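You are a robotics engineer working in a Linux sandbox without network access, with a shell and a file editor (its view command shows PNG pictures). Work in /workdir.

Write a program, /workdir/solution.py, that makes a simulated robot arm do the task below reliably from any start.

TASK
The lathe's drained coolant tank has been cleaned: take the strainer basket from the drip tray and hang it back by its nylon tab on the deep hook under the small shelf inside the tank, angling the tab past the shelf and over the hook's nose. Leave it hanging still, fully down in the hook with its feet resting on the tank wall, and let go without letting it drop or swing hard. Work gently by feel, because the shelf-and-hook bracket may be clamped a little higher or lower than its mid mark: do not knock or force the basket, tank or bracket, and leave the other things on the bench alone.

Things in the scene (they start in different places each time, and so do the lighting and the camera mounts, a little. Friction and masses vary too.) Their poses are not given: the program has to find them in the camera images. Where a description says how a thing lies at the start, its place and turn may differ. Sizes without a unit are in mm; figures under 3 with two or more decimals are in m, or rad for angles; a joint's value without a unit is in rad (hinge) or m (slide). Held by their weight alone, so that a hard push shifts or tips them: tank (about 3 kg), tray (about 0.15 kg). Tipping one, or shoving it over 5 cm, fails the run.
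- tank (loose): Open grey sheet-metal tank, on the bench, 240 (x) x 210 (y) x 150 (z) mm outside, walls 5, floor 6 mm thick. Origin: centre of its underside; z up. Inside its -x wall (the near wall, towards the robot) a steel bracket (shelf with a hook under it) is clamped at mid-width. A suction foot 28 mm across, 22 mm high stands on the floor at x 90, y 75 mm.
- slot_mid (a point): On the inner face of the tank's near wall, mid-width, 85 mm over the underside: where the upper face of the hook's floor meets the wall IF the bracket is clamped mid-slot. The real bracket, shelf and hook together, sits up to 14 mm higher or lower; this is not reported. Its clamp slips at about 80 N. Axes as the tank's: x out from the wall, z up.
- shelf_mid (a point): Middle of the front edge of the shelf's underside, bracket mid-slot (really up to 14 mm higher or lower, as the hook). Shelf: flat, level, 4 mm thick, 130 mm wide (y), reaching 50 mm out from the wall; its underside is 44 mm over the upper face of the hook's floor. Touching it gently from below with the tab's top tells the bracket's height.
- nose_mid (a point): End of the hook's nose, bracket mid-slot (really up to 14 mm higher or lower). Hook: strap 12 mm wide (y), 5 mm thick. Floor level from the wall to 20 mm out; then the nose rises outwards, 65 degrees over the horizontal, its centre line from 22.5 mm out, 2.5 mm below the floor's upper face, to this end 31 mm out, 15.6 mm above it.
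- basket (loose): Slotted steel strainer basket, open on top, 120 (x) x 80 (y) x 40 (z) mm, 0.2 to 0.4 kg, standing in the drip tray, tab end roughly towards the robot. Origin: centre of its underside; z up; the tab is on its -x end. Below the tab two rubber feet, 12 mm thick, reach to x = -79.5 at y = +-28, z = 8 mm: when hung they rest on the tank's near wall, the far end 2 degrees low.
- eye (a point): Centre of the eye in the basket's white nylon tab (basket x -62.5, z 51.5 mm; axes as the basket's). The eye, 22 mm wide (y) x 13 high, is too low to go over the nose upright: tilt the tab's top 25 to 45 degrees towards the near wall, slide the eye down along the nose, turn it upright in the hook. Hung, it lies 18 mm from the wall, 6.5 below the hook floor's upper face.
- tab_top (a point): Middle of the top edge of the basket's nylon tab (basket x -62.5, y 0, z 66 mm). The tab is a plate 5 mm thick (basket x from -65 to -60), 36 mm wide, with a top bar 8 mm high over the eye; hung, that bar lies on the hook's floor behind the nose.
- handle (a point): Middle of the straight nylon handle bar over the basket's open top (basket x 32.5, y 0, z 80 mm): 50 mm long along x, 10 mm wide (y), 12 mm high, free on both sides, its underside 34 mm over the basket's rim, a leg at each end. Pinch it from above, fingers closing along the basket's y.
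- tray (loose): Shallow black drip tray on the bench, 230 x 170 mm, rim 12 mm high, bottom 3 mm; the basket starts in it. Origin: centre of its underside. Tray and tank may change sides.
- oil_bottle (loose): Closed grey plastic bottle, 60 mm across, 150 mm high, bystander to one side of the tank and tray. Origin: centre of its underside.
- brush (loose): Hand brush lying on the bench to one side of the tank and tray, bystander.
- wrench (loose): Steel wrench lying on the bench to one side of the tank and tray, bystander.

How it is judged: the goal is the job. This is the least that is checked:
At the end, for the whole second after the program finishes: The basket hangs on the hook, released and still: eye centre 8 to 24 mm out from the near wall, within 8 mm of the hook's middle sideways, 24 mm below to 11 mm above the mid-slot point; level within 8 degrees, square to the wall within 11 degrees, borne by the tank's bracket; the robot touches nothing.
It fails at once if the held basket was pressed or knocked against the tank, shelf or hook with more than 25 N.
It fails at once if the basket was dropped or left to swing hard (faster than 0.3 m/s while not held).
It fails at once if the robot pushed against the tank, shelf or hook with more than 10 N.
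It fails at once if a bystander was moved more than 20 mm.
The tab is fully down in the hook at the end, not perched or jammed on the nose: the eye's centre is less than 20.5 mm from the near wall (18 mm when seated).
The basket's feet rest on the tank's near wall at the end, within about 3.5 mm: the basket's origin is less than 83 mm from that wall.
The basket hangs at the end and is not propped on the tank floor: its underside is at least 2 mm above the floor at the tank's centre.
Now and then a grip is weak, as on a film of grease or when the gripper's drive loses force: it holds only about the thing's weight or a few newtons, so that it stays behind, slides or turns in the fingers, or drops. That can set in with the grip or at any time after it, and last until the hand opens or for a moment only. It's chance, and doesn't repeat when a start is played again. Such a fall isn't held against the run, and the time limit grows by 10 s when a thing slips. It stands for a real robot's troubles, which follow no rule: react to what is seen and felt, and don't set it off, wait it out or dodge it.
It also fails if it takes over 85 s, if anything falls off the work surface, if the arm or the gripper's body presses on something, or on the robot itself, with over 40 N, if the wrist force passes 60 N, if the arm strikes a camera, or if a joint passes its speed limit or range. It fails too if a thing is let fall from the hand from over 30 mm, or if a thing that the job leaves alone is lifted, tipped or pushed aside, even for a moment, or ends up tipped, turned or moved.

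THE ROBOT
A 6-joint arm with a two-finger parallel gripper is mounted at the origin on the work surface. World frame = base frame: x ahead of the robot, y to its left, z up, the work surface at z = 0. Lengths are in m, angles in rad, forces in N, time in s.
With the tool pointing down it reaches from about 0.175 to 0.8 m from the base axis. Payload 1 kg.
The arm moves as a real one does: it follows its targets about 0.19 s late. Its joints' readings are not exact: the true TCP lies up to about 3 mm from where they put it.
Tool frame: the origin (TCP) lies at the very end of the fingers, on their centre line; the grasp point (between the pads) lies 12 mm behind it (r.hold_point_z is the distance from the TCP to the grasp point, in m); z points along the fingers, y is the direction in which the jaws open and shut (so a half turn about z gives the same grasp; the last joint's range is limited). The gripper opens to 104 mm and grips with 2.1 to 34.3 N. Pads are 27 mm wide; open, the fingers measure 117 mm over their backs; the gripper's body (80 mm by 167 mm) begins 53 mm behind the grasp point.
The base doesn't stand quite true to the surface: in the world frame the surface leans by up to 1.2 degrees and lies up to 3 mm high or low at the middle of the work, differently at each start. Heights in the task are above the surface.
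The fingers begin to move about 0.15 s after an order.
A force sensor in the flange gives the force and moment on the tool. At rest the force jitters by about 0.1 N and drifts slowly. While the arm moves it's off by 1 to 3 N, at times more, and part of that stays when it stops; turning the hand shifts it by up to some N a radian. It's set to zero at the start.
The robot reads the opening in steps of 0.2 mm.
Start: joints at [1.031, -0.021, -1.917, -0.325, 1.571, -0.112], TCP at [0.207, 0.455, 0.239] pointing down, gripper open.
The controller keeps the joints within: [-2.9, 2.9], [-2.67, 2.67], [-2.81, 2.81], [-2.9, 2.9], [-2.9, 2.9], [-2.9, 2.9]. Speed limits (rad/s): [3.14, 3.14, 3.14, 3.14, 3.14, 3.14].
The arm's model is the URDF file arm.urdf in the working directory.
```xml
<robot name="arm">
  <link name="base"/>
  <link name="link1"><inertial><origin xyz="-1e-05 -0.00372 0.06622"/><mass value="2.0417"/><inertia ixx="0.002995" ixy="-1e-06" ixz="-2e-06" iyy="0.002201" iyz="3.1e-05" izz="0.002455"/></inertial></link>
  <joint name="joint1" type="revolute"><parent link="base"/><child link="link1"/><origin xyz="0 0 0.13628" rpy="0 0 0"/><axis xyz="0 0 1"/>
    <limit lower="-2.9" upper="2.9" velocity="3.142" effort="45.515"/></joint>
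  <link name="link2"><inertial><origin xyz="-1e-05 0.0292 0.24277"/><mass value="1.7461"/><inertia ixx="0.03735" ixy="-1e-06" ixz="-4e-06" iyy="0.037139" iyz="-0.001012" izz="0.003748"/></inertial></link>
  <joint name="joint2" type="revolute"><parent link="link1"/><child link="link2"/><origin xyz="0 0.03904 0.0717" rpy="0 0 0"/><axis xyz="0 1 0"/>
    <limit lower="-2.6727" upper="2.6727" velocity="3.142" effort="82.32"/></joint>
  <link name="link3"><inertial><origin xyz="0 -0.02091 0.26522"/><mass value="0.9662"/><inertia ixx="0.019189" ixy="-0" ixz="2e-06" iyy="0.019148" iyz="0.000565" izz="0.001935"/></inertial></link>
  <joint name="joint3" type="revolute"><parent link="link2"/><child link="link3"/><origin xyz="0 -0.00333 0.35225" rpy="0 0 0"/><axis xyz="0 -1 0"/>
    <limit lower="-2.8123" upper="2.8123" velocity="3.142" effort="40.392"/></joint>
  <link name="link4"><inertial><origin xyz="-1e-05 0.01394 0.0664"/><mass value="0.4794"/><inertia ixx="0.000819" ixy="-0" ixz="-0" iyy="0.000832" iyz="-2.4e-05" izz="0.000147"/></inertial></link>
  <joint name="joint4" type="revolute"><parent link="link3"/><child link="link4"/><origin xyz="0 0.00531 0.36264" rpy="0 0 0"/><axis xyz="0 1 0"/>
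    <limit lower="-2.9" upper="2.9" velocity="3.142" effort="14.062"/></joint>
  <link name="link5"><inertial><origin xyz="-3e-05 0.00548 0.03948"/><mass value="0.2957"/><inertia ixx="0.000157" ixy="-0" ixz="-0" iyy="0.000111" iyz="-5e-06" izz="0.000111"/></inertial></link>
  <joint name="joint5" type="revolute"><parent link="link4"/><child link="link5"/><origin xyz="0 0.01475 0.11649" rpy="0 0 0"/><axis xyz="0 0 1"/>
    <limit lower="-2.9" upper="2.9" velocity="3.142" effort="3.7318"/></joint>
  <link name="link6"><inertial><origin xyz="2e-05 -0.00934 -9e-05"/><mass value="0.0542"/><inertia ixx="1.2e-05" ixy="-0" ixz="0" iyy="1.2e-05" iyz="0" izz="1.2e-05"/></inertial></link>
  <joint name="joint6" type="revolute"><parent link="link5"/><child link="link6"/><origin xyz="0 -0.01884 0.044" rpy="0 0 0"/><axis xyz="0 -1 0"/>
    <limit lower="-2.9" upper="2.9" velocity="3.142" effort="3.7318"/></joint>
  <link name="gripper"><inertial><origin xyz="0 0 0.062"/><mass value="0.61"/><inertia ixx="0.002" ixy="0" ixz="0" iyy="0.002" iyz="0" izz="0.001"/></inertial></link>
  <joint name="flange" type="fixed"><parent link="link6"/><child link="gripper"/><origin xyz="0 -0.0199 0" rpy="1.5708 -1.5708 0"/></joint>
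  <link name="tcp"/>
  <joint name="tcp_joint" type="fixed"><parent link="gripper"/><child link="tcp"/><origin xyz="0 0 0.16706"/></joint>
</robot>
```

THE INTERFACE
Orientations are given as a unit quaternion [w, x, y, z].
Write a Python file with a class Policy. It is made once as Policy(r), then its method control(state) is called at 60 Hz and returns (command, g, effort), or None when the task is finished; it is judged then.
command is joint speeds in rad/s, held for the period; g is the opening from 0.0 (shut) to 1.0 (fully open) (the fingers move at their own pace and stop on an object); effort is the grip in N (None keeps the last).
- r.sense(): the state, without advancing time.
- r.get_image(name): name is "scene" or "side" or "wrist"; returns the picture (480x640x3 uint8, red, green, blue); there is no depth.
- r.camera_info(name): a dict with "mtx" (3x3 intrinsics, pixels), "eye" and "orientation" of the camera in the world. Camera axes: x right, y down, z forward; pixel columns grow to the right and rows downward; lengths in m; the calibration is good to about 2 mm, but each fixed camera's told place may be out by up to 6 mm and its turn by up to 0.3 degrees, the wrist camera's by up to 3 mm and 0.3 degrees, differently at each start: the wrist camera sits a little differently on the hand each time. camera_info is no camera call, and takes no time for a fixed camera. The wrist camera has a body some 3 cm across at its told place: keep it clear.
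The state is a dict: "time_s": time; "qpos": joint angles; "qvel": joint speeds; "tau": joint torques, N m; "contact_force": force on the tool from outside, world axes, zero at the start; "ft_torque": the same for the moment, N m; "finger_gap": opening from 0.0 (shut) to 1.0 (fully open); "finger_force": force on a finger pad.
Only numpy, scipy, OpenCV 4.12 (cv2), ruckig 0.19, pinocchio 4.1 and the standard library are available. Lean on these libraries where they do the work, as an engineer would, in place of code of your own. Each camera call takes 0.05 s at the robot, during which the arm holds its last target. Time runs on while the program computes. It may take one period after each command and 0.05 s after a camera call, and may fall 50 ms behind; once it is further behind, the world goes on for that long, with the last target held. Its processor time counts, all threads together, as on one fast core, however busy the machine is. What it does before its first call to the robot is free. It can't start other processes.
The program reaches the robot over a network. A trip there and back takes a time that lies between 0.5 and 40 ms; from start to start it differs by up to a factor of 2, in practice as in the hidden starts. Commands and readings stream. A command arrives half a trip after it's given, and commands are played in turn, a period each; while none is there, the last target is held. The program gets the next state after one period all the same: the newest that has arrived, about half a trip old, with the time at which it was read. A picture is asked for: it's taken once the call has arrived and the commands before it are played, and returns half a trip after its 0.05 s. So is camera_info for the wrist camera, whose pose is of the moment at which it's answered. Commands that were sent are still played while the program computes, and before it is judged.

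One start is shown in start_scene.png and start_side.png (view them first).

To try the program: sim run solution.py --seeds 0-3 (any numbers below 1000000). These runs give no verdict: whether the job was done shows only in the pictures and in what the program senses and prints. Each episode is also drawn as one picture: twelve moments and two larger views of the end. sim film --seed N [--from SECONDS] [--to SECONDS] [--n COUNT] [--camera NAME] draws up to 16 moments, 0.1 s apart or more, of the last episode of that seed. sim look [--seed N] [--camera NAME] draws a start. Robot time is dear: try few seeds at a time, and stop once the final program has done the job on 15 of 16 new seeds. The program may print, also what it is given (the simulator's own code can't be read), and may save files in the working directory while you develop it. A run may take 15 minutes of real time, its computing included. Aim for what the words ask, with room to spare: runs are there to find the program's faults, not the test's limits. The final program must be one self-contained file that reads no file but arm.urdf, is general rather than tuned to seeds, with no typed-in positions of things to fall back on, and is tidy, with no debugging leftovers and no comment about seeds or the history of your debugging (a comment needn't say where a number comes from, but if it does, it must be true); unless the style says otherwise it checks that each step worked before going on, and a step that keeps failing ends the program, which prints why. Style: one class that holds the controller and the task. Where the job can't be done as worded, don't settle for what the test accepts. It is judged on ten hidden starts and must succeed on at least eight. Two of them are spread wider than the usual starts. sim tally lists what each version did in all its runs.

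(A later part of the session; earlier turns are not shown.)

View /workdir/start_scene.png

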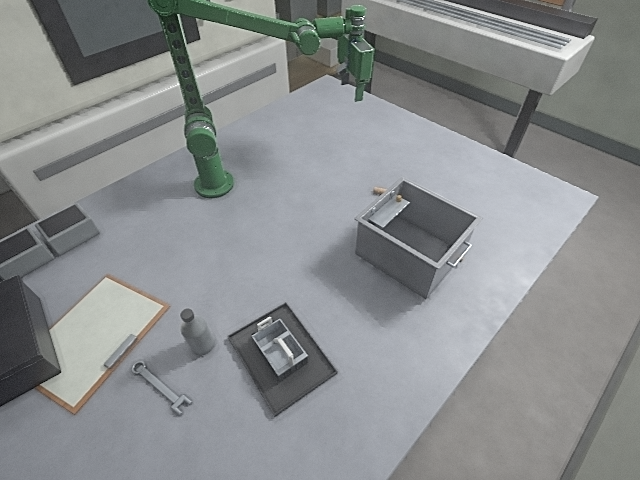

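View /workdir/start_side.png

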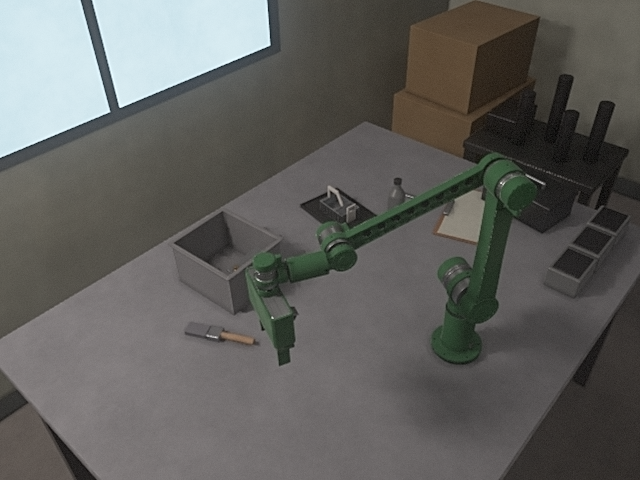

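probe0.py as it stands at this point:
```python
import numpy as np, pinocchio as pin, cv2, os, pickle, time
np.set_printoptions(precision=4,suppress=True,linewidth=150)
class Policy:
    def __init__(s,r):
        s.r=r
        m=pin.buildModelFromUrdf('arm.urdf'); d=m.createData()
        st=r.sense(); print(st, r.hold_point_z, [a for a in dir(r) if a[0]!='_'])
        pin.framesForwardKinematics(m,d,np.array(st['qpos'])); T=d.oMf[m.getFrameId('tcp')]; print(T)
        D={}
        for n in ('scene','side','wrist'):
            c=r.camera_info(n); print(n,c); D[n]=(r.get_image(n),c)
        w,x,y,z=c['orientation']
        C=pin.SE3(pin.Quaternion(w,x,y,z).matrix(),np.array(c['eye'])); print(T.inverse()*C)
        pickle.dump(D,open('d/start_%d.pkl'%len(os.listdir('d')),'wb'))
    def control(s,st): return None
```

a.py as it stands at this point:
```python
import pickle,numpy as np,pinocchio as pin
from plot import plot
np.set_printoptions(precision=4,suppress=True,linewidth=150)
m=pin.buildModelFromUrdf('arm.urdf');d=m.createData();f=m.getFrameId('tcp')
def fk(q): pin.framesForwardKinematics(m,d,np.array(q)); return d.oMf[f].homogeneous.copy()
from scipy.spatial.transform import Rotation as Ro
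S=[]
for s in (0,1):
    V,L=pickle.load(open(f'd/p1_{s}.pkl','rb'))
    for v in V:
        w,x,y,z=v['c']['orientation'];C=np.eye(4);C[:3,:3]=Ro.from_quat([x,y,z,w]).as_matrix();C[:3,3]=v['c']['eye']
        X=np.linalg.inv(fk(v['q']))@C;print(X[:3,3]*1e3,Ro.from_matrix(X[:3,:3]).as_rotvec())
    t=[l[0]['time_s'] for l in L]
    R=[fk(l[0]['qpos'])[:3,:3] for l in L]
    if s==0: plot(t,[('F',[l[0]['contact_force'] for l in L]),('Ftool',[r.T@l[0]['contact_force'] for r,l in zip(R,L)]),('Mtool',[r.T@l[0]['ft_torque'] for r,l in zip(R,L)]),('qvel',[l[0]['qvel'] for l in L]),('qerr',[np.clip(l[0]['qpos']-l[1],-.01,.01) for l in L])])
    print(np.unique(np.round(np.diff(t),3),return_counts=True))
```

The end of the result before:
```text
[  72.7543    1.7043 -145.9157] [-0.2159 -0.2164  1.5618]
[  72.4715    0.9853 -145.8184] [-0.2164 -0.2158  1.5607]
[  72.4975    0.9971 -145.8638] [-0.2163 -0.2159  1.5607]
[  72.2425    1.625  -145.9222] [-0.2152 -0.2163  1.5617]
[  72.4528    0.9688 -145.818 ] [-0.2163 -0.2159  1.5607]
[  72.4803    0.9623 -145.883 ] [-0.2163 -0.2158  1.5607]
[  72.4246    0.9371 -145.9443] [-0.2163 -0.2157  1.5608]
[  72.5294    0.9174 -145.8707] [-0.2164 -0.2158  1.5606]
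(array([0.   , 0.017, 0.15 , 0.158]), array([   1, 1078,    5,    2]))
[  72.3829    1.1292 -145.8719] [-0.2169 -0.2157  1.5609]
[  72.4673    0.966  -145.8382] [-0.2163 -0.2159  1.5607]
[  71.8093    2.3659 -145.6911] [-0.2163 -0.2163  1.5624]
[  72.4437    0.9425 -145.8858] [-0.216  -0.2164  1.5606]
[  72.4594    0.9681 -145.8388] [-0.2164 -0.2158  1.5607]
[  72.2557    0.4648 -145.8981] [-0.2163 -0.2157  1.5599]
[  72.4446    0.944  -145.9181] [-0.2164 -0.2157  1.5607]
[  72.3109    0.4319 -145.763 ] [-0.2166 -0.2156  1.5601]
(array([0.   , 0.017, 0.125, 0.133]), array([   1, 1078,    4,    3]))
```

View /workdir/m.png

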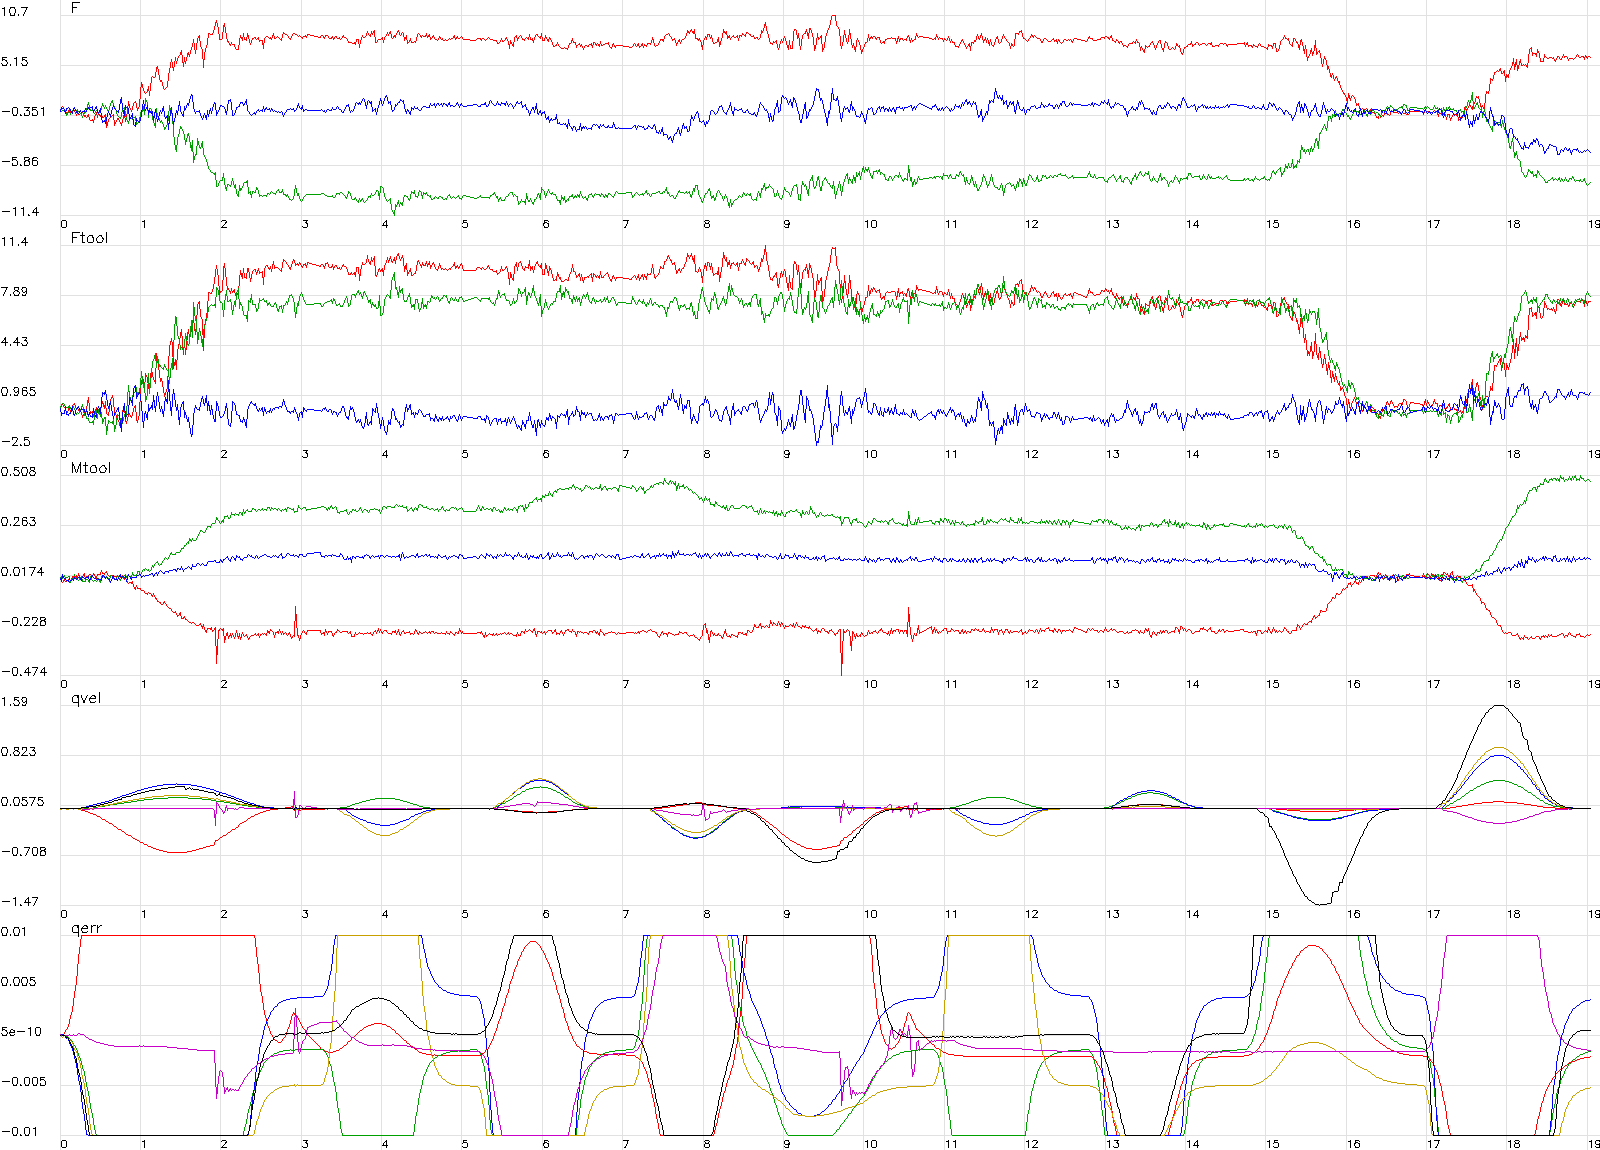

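```bash
cd /workdir; cat > a.py <<'E'
import pickle,cv2,numpy as np
V0,L=pickle.load(open('d/p1_0.pkl','rb'));V1,L=pickle.load(open('d/p1_1.pkl','rb'))
z=lambda im,x,y,w,h,k:cv2.resize(im[y:y+h,x:x+w],None,fx=k,fy=k,interpolation=cv2.INTER_CUBIC)
cv2.imwrite('m.png',np.vstack([np.hstack([z(V0[7]['im'],200,20,266,300,3),z(V0[6]['im'],220,80,300,300,3)]),np.hstack([z(V1[4]['im'],220,40,266,300,3),z(V0[2]['im'],0,180,300,300,3)])])[...,::-1])
E
python a.py
```

View /workdir/m.png

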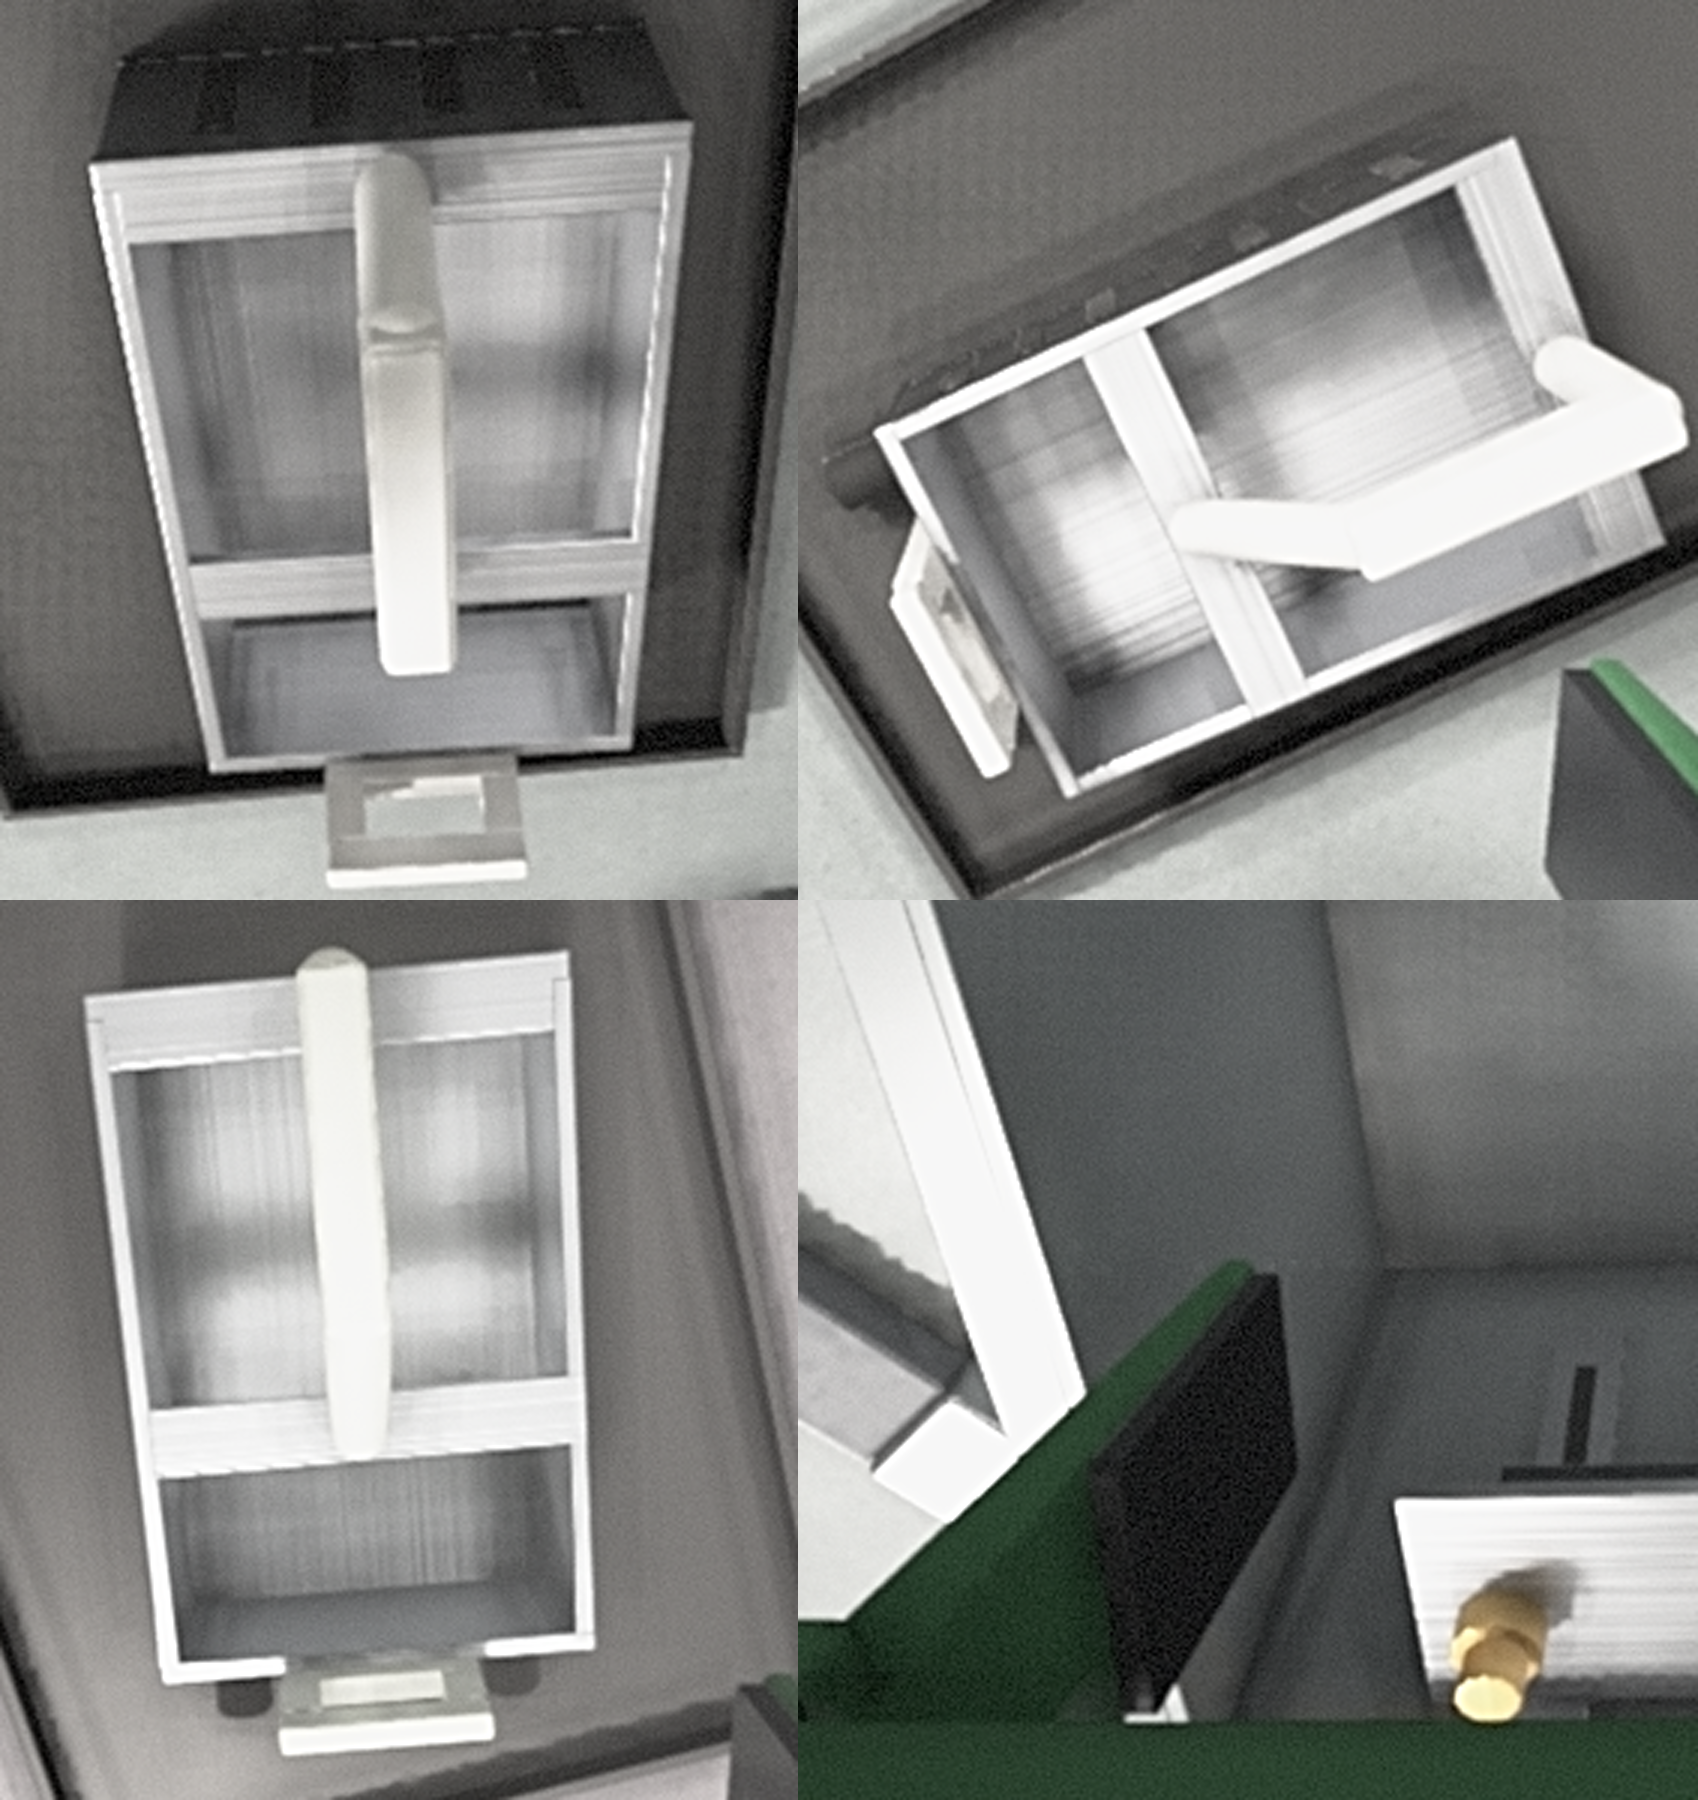

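```bash
cd /workdir; cat > head.txt <<'E'
"""Hang the strainer basket on the hook inside the coolant tank.

The scene camera finds the tank and the tray roughly. Edge models fitted to wrist-camera pictures give the poses of
the tank, its bracket and the basket, also while the basket is held. The bracket's height, the hook's nose, the hook's
floor and the tank's wall are then felt with the basket itself, through the wrist's moment sensor.
"""
from collections import deque

import cv2
import numpy as np
import pinocchio as pin
from scipy.spatial.transform import Rotation

MM = 1e-3
DEG = np.pi / 180
DT = 1 / 60
X, Y, Z = np.eye(3)


def pose(p=(0, 0, 0), yaw=0.0, tilt=0.0):
    """Homogeneous transform; a positive tilt raises the frame's x axis."""
    T = np.eye(4)
    T[:3, :3] = Rotation.from_euler("ZY", [yaw, -tilt]).as_matrix()
    T[:3, 3] = p
    return T


def step(v):
    """Transform made of a shift v[:3] and a rotation vector v[3:6]."""
    T = np.eye(4)
    T[:3, :3] = pin.exp3(np.asarray(v[3:6], float))
    T[:3, 3] = v[:3]
    return T


def unstep(T):
    return np.r_[T[:3, 3], pin.log3(np.ascontiguousarray(T[:3, :3]))]


def apply(T, points):
    return points @ T[:3, :3].T + T[:3, 3]


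def yaw_of(T):
    return np.arctan2(T[1, 0], T[0, 0])


def outline(x0, x1, y0, y1, z, polarity, sides="nflr", floats=False):
    """Near, far, left and right edges of a level rectangle given in mm.

    An edge is (end, end, outward direction, polarity, floats). Polarity is 1 if the inside is the brighter, -1 if
    it is the darker, 0 if unknown. An edge that floats belongs to the bracket, whose height is unknown.
    """
    ends = {"n": ((x0, y0), (x0, y1), -X), "f": ((x1, y0), (x1, y1), X),
            "l": ((x0, y1), (x1, y1), Y), "r": ((x0, y0), (x1, y0), -Y)}
    return [(np.r_[a, z] * MM, np.r_[b, z] * MM, out, polarity, floats) for a, b, out in map(ends.get, sides)]


def boxes(*rows):
    """Boxes (x0, x1, y0, y1, z0, z1) in mm that can hide an edge."""
    return np.array(rows, float).reshape(-1, 3, 2) * MM


# Sizes that the task does not state (flange, straps, rim, pads) were measured in wrist-camera pictures.
TANK_RIM = outline(-115, 115, -100, 100, 150, -1) + outline(-126, 126, -111, 111, 150, 0)
TANK = {"edges": TANK_RIM + outline(-112, -65, -65, 65, 133, 1, "flr", floats=True),
        "boxes": boxes((-126, -115, -111, 111, 0, 150), (115, 126, -111, 111, 0, 150),
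                       (-126, 126, 100, 111, 0, 150), (-126, 126, -111, -100, 0, 150))}
TRAY_RIM = outline(-115, 115, -85, 85, 12, -1)
BASKET_RIM = (outline(-60, 60, -40, 40, 40, 1) + outline(-9, 48, -37, 37, 40, -1)
              + outline(-57, -21, -37, 37, 40, -1))
BASKET = {"edges": (BASKET_RIM + outline(9, 56, -5, 5, 86, 1, "lr") + outline(-65, -60, -18, 18, 66, 1, "nf")),
          "boxes": boxes((7.5, 60, -6, 6, 40, 86), (-20, 7.5, -6, 6, 40, 80), (-65, -60, -18, 18, 30, 66))}
E
cat > vis.txt <<'E'
    # ------------------------------------------------------------------ vision

    @staticmethod
    def project(view, points):
        p = apply(np.linalg.inv(view["pose"]), points) @ view["mtx"].T
        return p[..., :2] / np.maximum(p[..., 2:], 1e-3)

    def make_view(self, image, mtx, camera, gap=None):
        """A picture prepared for edge finding; with the jaws' gap given, the hand is masked out."""
        grey = cv2.cvtColor(image, cv2.COLOR_RGB2GRAY).astype(np.float32)
        view = {"grey": cv2.GaussianBlur(grey, (0, 0), 0.7), "mtx": np.array(mtx), "pose": camera}
        free = np.zeros(grey.shape, np.uint8)
        free[3:-3, 3:-3] = 1
        if gap is not None:
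            half = gap / 2 / MM
            parts = [[(x, y, z) for x in (-42, 42) for y in (-90, 90) for z in (-63, -75)]]
            for side in (-1, 1):
                parts.append([(x, side * (half + y), z) for x in (-15, 15)
                              for y, z in ((-1, 1), (8, 1), (-1, -64), (32, -64))])
            on_hand = {"pose": self.mount, "mtx": view["mtx"]}
            for part in parts:
                hull = cv2.convexHull(self.project(on_hand, np.array(part) * MM).astype(np.int32))
                cv2.fillConvexPoly(free, hull, 0)
        view["free"] = cv2.erode(free, np.ones((5, 5), np.uint8))
        return view

    def search(self, view, edges, height, centre, reach, yaws, cell):
        """Best (score, pose) of a level outline standing at a height, within reach of a centre, over some yaws."""
        level = edges[0][0][2] + height
        size = max(np.abs([e[0][:2] for e in edges]).max(), np.abs([e[1][:2] for e in edges]).max())
        inner, margin = int(reach / cell), int(size / cell) + 2
        n = inner + margin
        to_image = view["mtx"] @ np.linalg.inv(view["pose"])[:3]
        grid = np.array([[cell, 0, -n * cell], [0, cell, -n * cell], [0, 0, 0], [0, 0, 1]])
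        shade = np.log(view["grey"] + 15)
        if view["mtx"][0, 0] * cell / np.linalg.norm(view["pose"][:3, 3] - np.r_[centre[:2], level]) > 2:
            shade = cv2.GaussianBlur(shade, (0, 0), 1.2)
        best = (-np.inf, None)
        for yaw in yaws:
            frame = pose(np.r_[centre[:2], level], yaw)
            warp = (to_image @ frame @ grid, (2 * n + 1, 2 * n + 1))
            flat = cv2.warpPerspective(shade, *warp, flags=cv2.INTER_LINEAR | cv2.WARP_INVERSE_MAP)
            free = cv2.warpPerspective(view["free"], *warp, flags=cv2.INTER_NEAREST | cv2.WARP_INVERSE_MAP)
            slopes = [cv2.Sobel(flat, cv2.CV_32F, 1 - axis, axis) / 4 for axis in (0, 1)]
            slopes = [free * g / (np.abs(g) + 0.15) for g in slopes]
            score = 0
            for a, b, out, polarity, _ in edges:
                axis = int(abs(out[1]))
                length = int(np.linalg.norm(b - a) / cell) | 1
                line = cv2.blur(slopes[axis], (length, 1) if axis else (1, length))
                u, v = np.round((a + b)[:2] / 2 / cell).astype(int) + margin
                line = line[v:v + 2 * inner + 1, u:u + 2 * inner + 1]
                score = score + (-polarity * out[axis] * line if polarity else np.abs(line))
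            v, u = np.unravel_index(np.argmax(score), score.shape)
            if score[v, u] / len(edges) > best[0]:
                best = (score[v, u] / len(edges), frame @ pose([(u - inner) * cell, (v - inner) * cell, height - level]))
        return best

    @staticmethod
    def samples(model):
        """Points along a model's edges: position, direction, outward direction, polarity, floats, edge number."""
        rows = []
        for k, (a, b, out, polarity, floats) in enumerate(model["edges"]):
            length = np.linalg.norm(b - a)
            count = int(np.clip(length / (4 * MM), 4, 30))
            rows += [(a + (b - a) * (i + 1) / (count + 1), (b - a) / length, out, polarity, floats, k)
                     for i in range(count)]
        return [np.array(column) for column in zip(*rows)]

    def match(self, view, model, T, points, samples, radius):
        """Finds the picture's edge near each visible sample: (sample numbers, pixels, normals, number visible)."""
        _, along, out, polarity, _, _ = samples
        ray = apply(np.linalg.inv(T), view["pose"][:3, 3]) - points
        ray = np.where(np.abs(ray) < 1e-9, 1e-9, ray)
        cuts = (model["boxes"][None] - points[:, None, :, None]) / ray[:, None, :, None]
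        enter, leave = cuts.min(3).max(2), cuts.max(3).min(2)
        hidden = ((leave > enter) & (leave > 0.01)).any(1)

        pixel = self.project(view, apply(T, points))
        tangent = self.project(view, apply(T, points + along * MM)) - pixel
        tangent /= np.linalg.norm(tangent, axis=1, keepdims=True) + 1e-9
        normal = tangent[:, ::-1] * [1, -1]
        outward = self.project(view, apply(T, points + out * MM)) - pixel
        normal *= np.sign((normal * outward).sum(1, keepdims=True))
        u, v = np.clip(np.round(pixel).astype(int), 0, [639, 479]).T
        seen = np.flatnonzero(~hidden & (view["free"][v, u] > 0))
        if not len(seen):
            return seen, pixel[seen], normal[seen], 0

        offsets = np.arange(-radius - 2, radius + 3)
        strip = (pixel[seen, None, None] + normal[seen, None, None] * offsets[:, None, None]
                 + tangent[seen, None, None] * np.arange(-2, 3)[:, None])
        maps = strip.reshape(len(seen), -1, 2).astype(np.float32)
        profile = cv2.remap(view["grey"], maps, None, cv2.INTER_LINEAR).reshape(strip.shape[:3]).mean(2)
        free = cv2.remap(view["free"], maps, None, cv2.INTER_NEAREST).reshape(strip.shape[:3]).min(2)
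        fall = (profile[:, :-2] - profile[:, 2:]) / 2
        fall = np.where(polarity[seen, None] == 0, np.abs(fall), fall * polarity[seen, None])
        mid = fall[:, 1:-1]
        peak = (mid >= fall[:, :-2]) & (mid > fall[:, 2:]) & (mid > 2.0) & (free[:, 2:-2] > 0)
        merit = peak * np.sqrt(np.abs(mid)) * np.exp(-0.5 * (offsets[2:-2] / radius) ** 2)
        rows = np.flatnonzero(merit.max(1) > 0)
        k = merit[rows].argmax(1) + 1
        before, at, after = fall[rows, k - 1], fall[rows, k], fall[rows, k + 1]
        offset = offsets[k + 1] + 0.5 * (before - after) / (before - 2 * at + after)
        found = seen[rows]
        return found, pixel[found] + normal[found] * offset[:, None], normal[found], len(seen)

    def fit(self, views, model, guess, spread, radii=(10, 6, 4, 3, 2), rise=0.0):
        """Fits a model's pose, and the rise of its floating edges, to pictures.

        The spread says how far the pose may lie from the guess, along and about the model's axes.
        Returns the pose, the rise, and the share of the visible edge points that the fit explains.
        """
        samples = self.samples(model)
        lift = samples[4][:, None] * Z
        x = np.r_[np.zeros(6), rise]
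        prior = 1 / np.r_[spread, 0.02] ** 2
        share = 0.0
        for radius in radii:
            matches = [self.match(v, model, guess @ step(x), samples[0] + lift * x[6], samples, radius) for v in views]
            visible = sum(m[3] for m in matches)
            if sum(len(m[0]) for m in matches) < 20:
                return guess, rise, 0.0

            def misfit(x):
                points = apply(guess @ step(x), samples[0] + lift * x[6])
                return np.concatenate([((self.project(v, points[i]) - pixel) * normal).sum(1)
                                       for v, (i, pixel, normal, _) in zip(views, matches)])

            e = misfit(x)
            J = np.stack([(misfit(x + 1e-5 * d) - e) / 1e-5 for d in np.eye(7)], 1)
            dx = np.zeros(7)
            for scale in (1.0, 0.6, 0.4, 0.3, 0.3):
                weight = 0.25 / (1 + ((e + J @ dx) / (scale * radius)) ** 2) ** 2
                dx = -np.linalg.solve((J.T * weight) @ J + np.diag(prior), (J.T * weight) @ e + prior * x)
            x = x + dx
            share = np.sum(np.abs(misfit(x)) < 1.5) / visible
        return guess @ step(x), x[6], share
E
cat > dev.py <<'E'
import numpy as np,cv2,pickle,pinocchio as pin
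from scipy.spatial.transform import Rotation as Ro
np.set_printoptions(precision=2,suppress=True,linewidth=170)
def campose(c):
    w,x,y,z=c['orientation'];C=np.eye(4);C[:3,:3]=Ro.from_quat([x,y,z,w]).as_matrix();C[:3,3]=c['eye'];return C
m=pin.buildModelFromUrdf('arm.urdf');d=m.createData();f=m.getFrameId('tcp')
def fk(q): pin.framesForwardKinematics(m,d,np.array(q)); return d.oMf[f].homogeneous.copy()
def show(T): return np.r_[T[:3,3]*1e3,Ro.from_matrix(T[:3,:3]).as_euler('ZYX',degrees=True)]
def draw(P,v,model,T,rise=0,rad=3):
    im=cv2.cvtColor(v['grey'].astype('u1'),cv2.COLOR_GRAY2BGR);im[v['free']==0,0]=150
    S=P.samples(model);pts=S[0]+S[4][:,None]*[0,0,rise]
    px=P.project(v,pts@T[:3,:3].T+T[:3,3])
    i,p,n,_=P.match(v,model,T,pts,S,rad)
    for k,q in enumerate(px): 
        if abs(q).max()<2000: cv2.circle(im,tuple((q*16).astype(int)),16,(0,255,0) if k in i else (0,0,255),-1,cv2.LINE_AA,4)
    return im
def resid(P,v,model,T,rise=0,rad=5):
    S=P.samples(model);pts=S[0]+S[4][:,None]*[0,0,rise];ap=lambda p:P.project(v,p@T[:3,:3].T+T[:3,3])
    i,p,n,_=P.match(v,model,T,pts,S,rad)
    e=((p-ap(pts[i]))*n).sum(1)/((ap(pts[i]+S[2][i]*1e-3)-ap(pts[i]))*n).sum(1)
    return np.array([np.median(e[S[5][i]==k]) if (S[5][i]==k).sum()>2 else np.nan for k in range(len(model['edges']))])
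def mosaic(I,fn='m.png',c=3):
    I=list(I)
    while len(I)%c: I.append(0*I[0])
    cv2.imwrite(fn,np.vstack([np.hstack(I[i:i+c]) for i in range(0,len(I),c)]))
E
cat > a.py <<'E'
from dev import *
import time
exec(open('head.txt').read()+'class Policy:\n'+open('vis.txt').read())
P=Policy();I=[]
for s in (0,1):
    D=pickle.load(open(f'd/start_{s}.pkl','rb'));V,L=pickle.load(open(f'd/p1_{s}.pkl','rb'))
    P.mount=np.linalg.inv(fk(V[4]['q']))@campose(V[4]['c'])
    sc=P.make_view(D['scene'][0],D['scene'][1]['mtx'],campose(D['scene'][1]))
    t=time.time();a,T=P.search(sc,TANK_RIM,0,np.array([.55,0]),.4,np.arange(-45,46,2)*DEG,.003);print(a,show(T),time.time()-t)
    a,Y_=P.search(sc,TRAY_RIM,0,np.array([.55,0]),.4,np.arange(-90,90,3)*DEG,.004);print(a,show(Y_))
    W=[P.make_view(v['im'],v['c']['mtx'],campose(v['c']),.104) for v in V]
    t=time.time();T,rise,sh=P.fit(W[:3],TANK,T,[.02]*3+[.02,.02,.1],(20,14,10,6,4,3,2));print(show(T),rise,sh,time.time()-t)
    for w in W[:3]: print(resid(P,w,TANK,T,rise));I.append(draw(P,w,TANK,T,rise))
    t=time.time();a,B=P.search(W[3],BASKET_RIM,.003,Y_[:2,3],.08,np.arange(-180,180,4)*DEG,.002);print(a,show(B),time.time()-t)
    B,_,sh=P.fit(W[3:],BASKET,B,[.02]*3+[.02,.02,.1]);print(show(B),sh)
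    for w in W[3:]: print(resid(P,w,BASKET,B));
    for w in W[3:]: B1,_,sh=P.fit([w],BASKET,B,[.02]*3+[.1,.1,.1]);print(show(B1),sh)
    I+=[draw(P,W[i],BASKET,B) for i in (3,5,6)]
mosaic(I)
E
python a.py
```

View /workdir/m.png

```text
0.4946494735777378 [629.99 112.81  -0.   -11.     0.     0.  ] 0.37652111053466797
0.6980709433555603 [ 610.89 -234.92    0.      6.      0.      0.  ]
[636.49 109.78   3.76 -11.07  -0.1    0.65] 0.002591512392290104 0.618421052631579 0.05104470252990723
[  nan   nan -0.08  0.03   nan   nan  2.14  1.83  0.    0.05 -0.05]
[  nan   nan -0.06 -0.07   nan   nan  1.46  1.49   nan   nan   nan]
[ nan  nan 0.08 0.04  nan  nan 1.77  nan  nan  nan  nan]
0.6367958411574364 [ 604.03 -251.44    3.      4.      0.      0.  ] 0.15777230262756348
[ 603.37 -251.18    3.77    3.57    0.74    0.29] 0.8069977426636569
[ 0.59  0.09  0.14  0.05  0.82  0.2  -0.23 -0.21  0.59 -0.51 -0.18 -0.68 -0.04 -0.5   0.82 -0.8 ]
[  nan -0.03  0.08 -0.15  0.99  0.13 -0.2  -0.26 -1.89 -0.49 -0.26 -0.69 -0.06 -0.54   nan   nan]
[  nan  0.04  0.23  0.02   nan  0.44 -0.32 -0.36   nan   nan   nan   nan -0.39 -0.51   nan   nan]
[ 0.07  0.63 -1.3   1.68  0.2   0.53 -1.62   nan -0.07 -0.12 -1.6    nan  2.24  1.02   nan   nan]
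[-0.22  0.04  0.    0.25  0.03  0.4  -0.25 -0.04 -0.56 -0.42 -0.43 -0.35 -0.68 -0.24   nan   nan]
[ 603.53 -251.06    5.27    3.51    0.17    0.31] 0.9256198347107438
[ 603.66 -251.07    3.4     3.46    0.2     0.3 ] 0.8871794871794871
[ 603.97 -250.72    3.58    3.48    0.03    0.78] 0.8804347826086957
[ 604.27 -253.55    5.77    3.51   -0.4    -1.38] 0.8321167883211679
[ 603.64 -251.      4.15    3.49    0.67    0.82] 0.8990825688073395
0.616478119045496 [ 681.03 -249.58   -0.     11.      0.      0.  ] 0.46744251251220703
0.5489975530654192 [ 562.78 -208.57    0.    -81.      0.      0.  ]
[ 676.88 -243.33   -2.66   10.32    0.33   -0.44] 0.013110262576284054 0.5862068965517241 0.05076313018798828
[  nan   nan -0.09 -0.09   nan   nan  1.88  1.74  0.04  0.05  0.03]
[  nan   nan  0.14 -0.58   nan   nan  2.15  1.35   nan   nan   nan]
[  nan   nan -0.43  0.11   nan   nan   nan  2.     nan   nan   nan]
0.05470936526156341 [ 601.42 -159.46    3.   -168.      0.      0.  ] 0.17802071571350098
[ 601.63 -161.16    3.88 -169.83    0.03   -0.  ] 0.25925925925925924
[  nan   nan   nan   nan   nan -0.45   nan -0.23   nan   nan   nan -0.42   nan   nan   nan   nan]
[nan nan nan nan nan nan nan nan nan nan nan nan nan nan nan nan]
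[nan nan nan nan nan nan nan nan nan nan nan nan nan nan nan nan]
[nan nan nan nan nan nan nan nan nan nan nan nan nan nan nan nan]
[nan nan nan nan nan nan nan nan nan nan nan nan nan nan nan nan]
[ 601.7  -161.32    3.95 -169.78   -0.06    0.03] 0.25925925925925924
[ 601.63 -161.16    3.88 -169.83    0.03   -0.  ] 0.0
[ 601.63 -161.16    3.88 -169.83    0.03   -0.  ] 0.0
[ 601.63 -161.16    3.88 -169.83    0.03   -0.  ] 0.0
[ 601.63 -161.16    3.88 -169.83    0.03   -0.  ] 0.0
```

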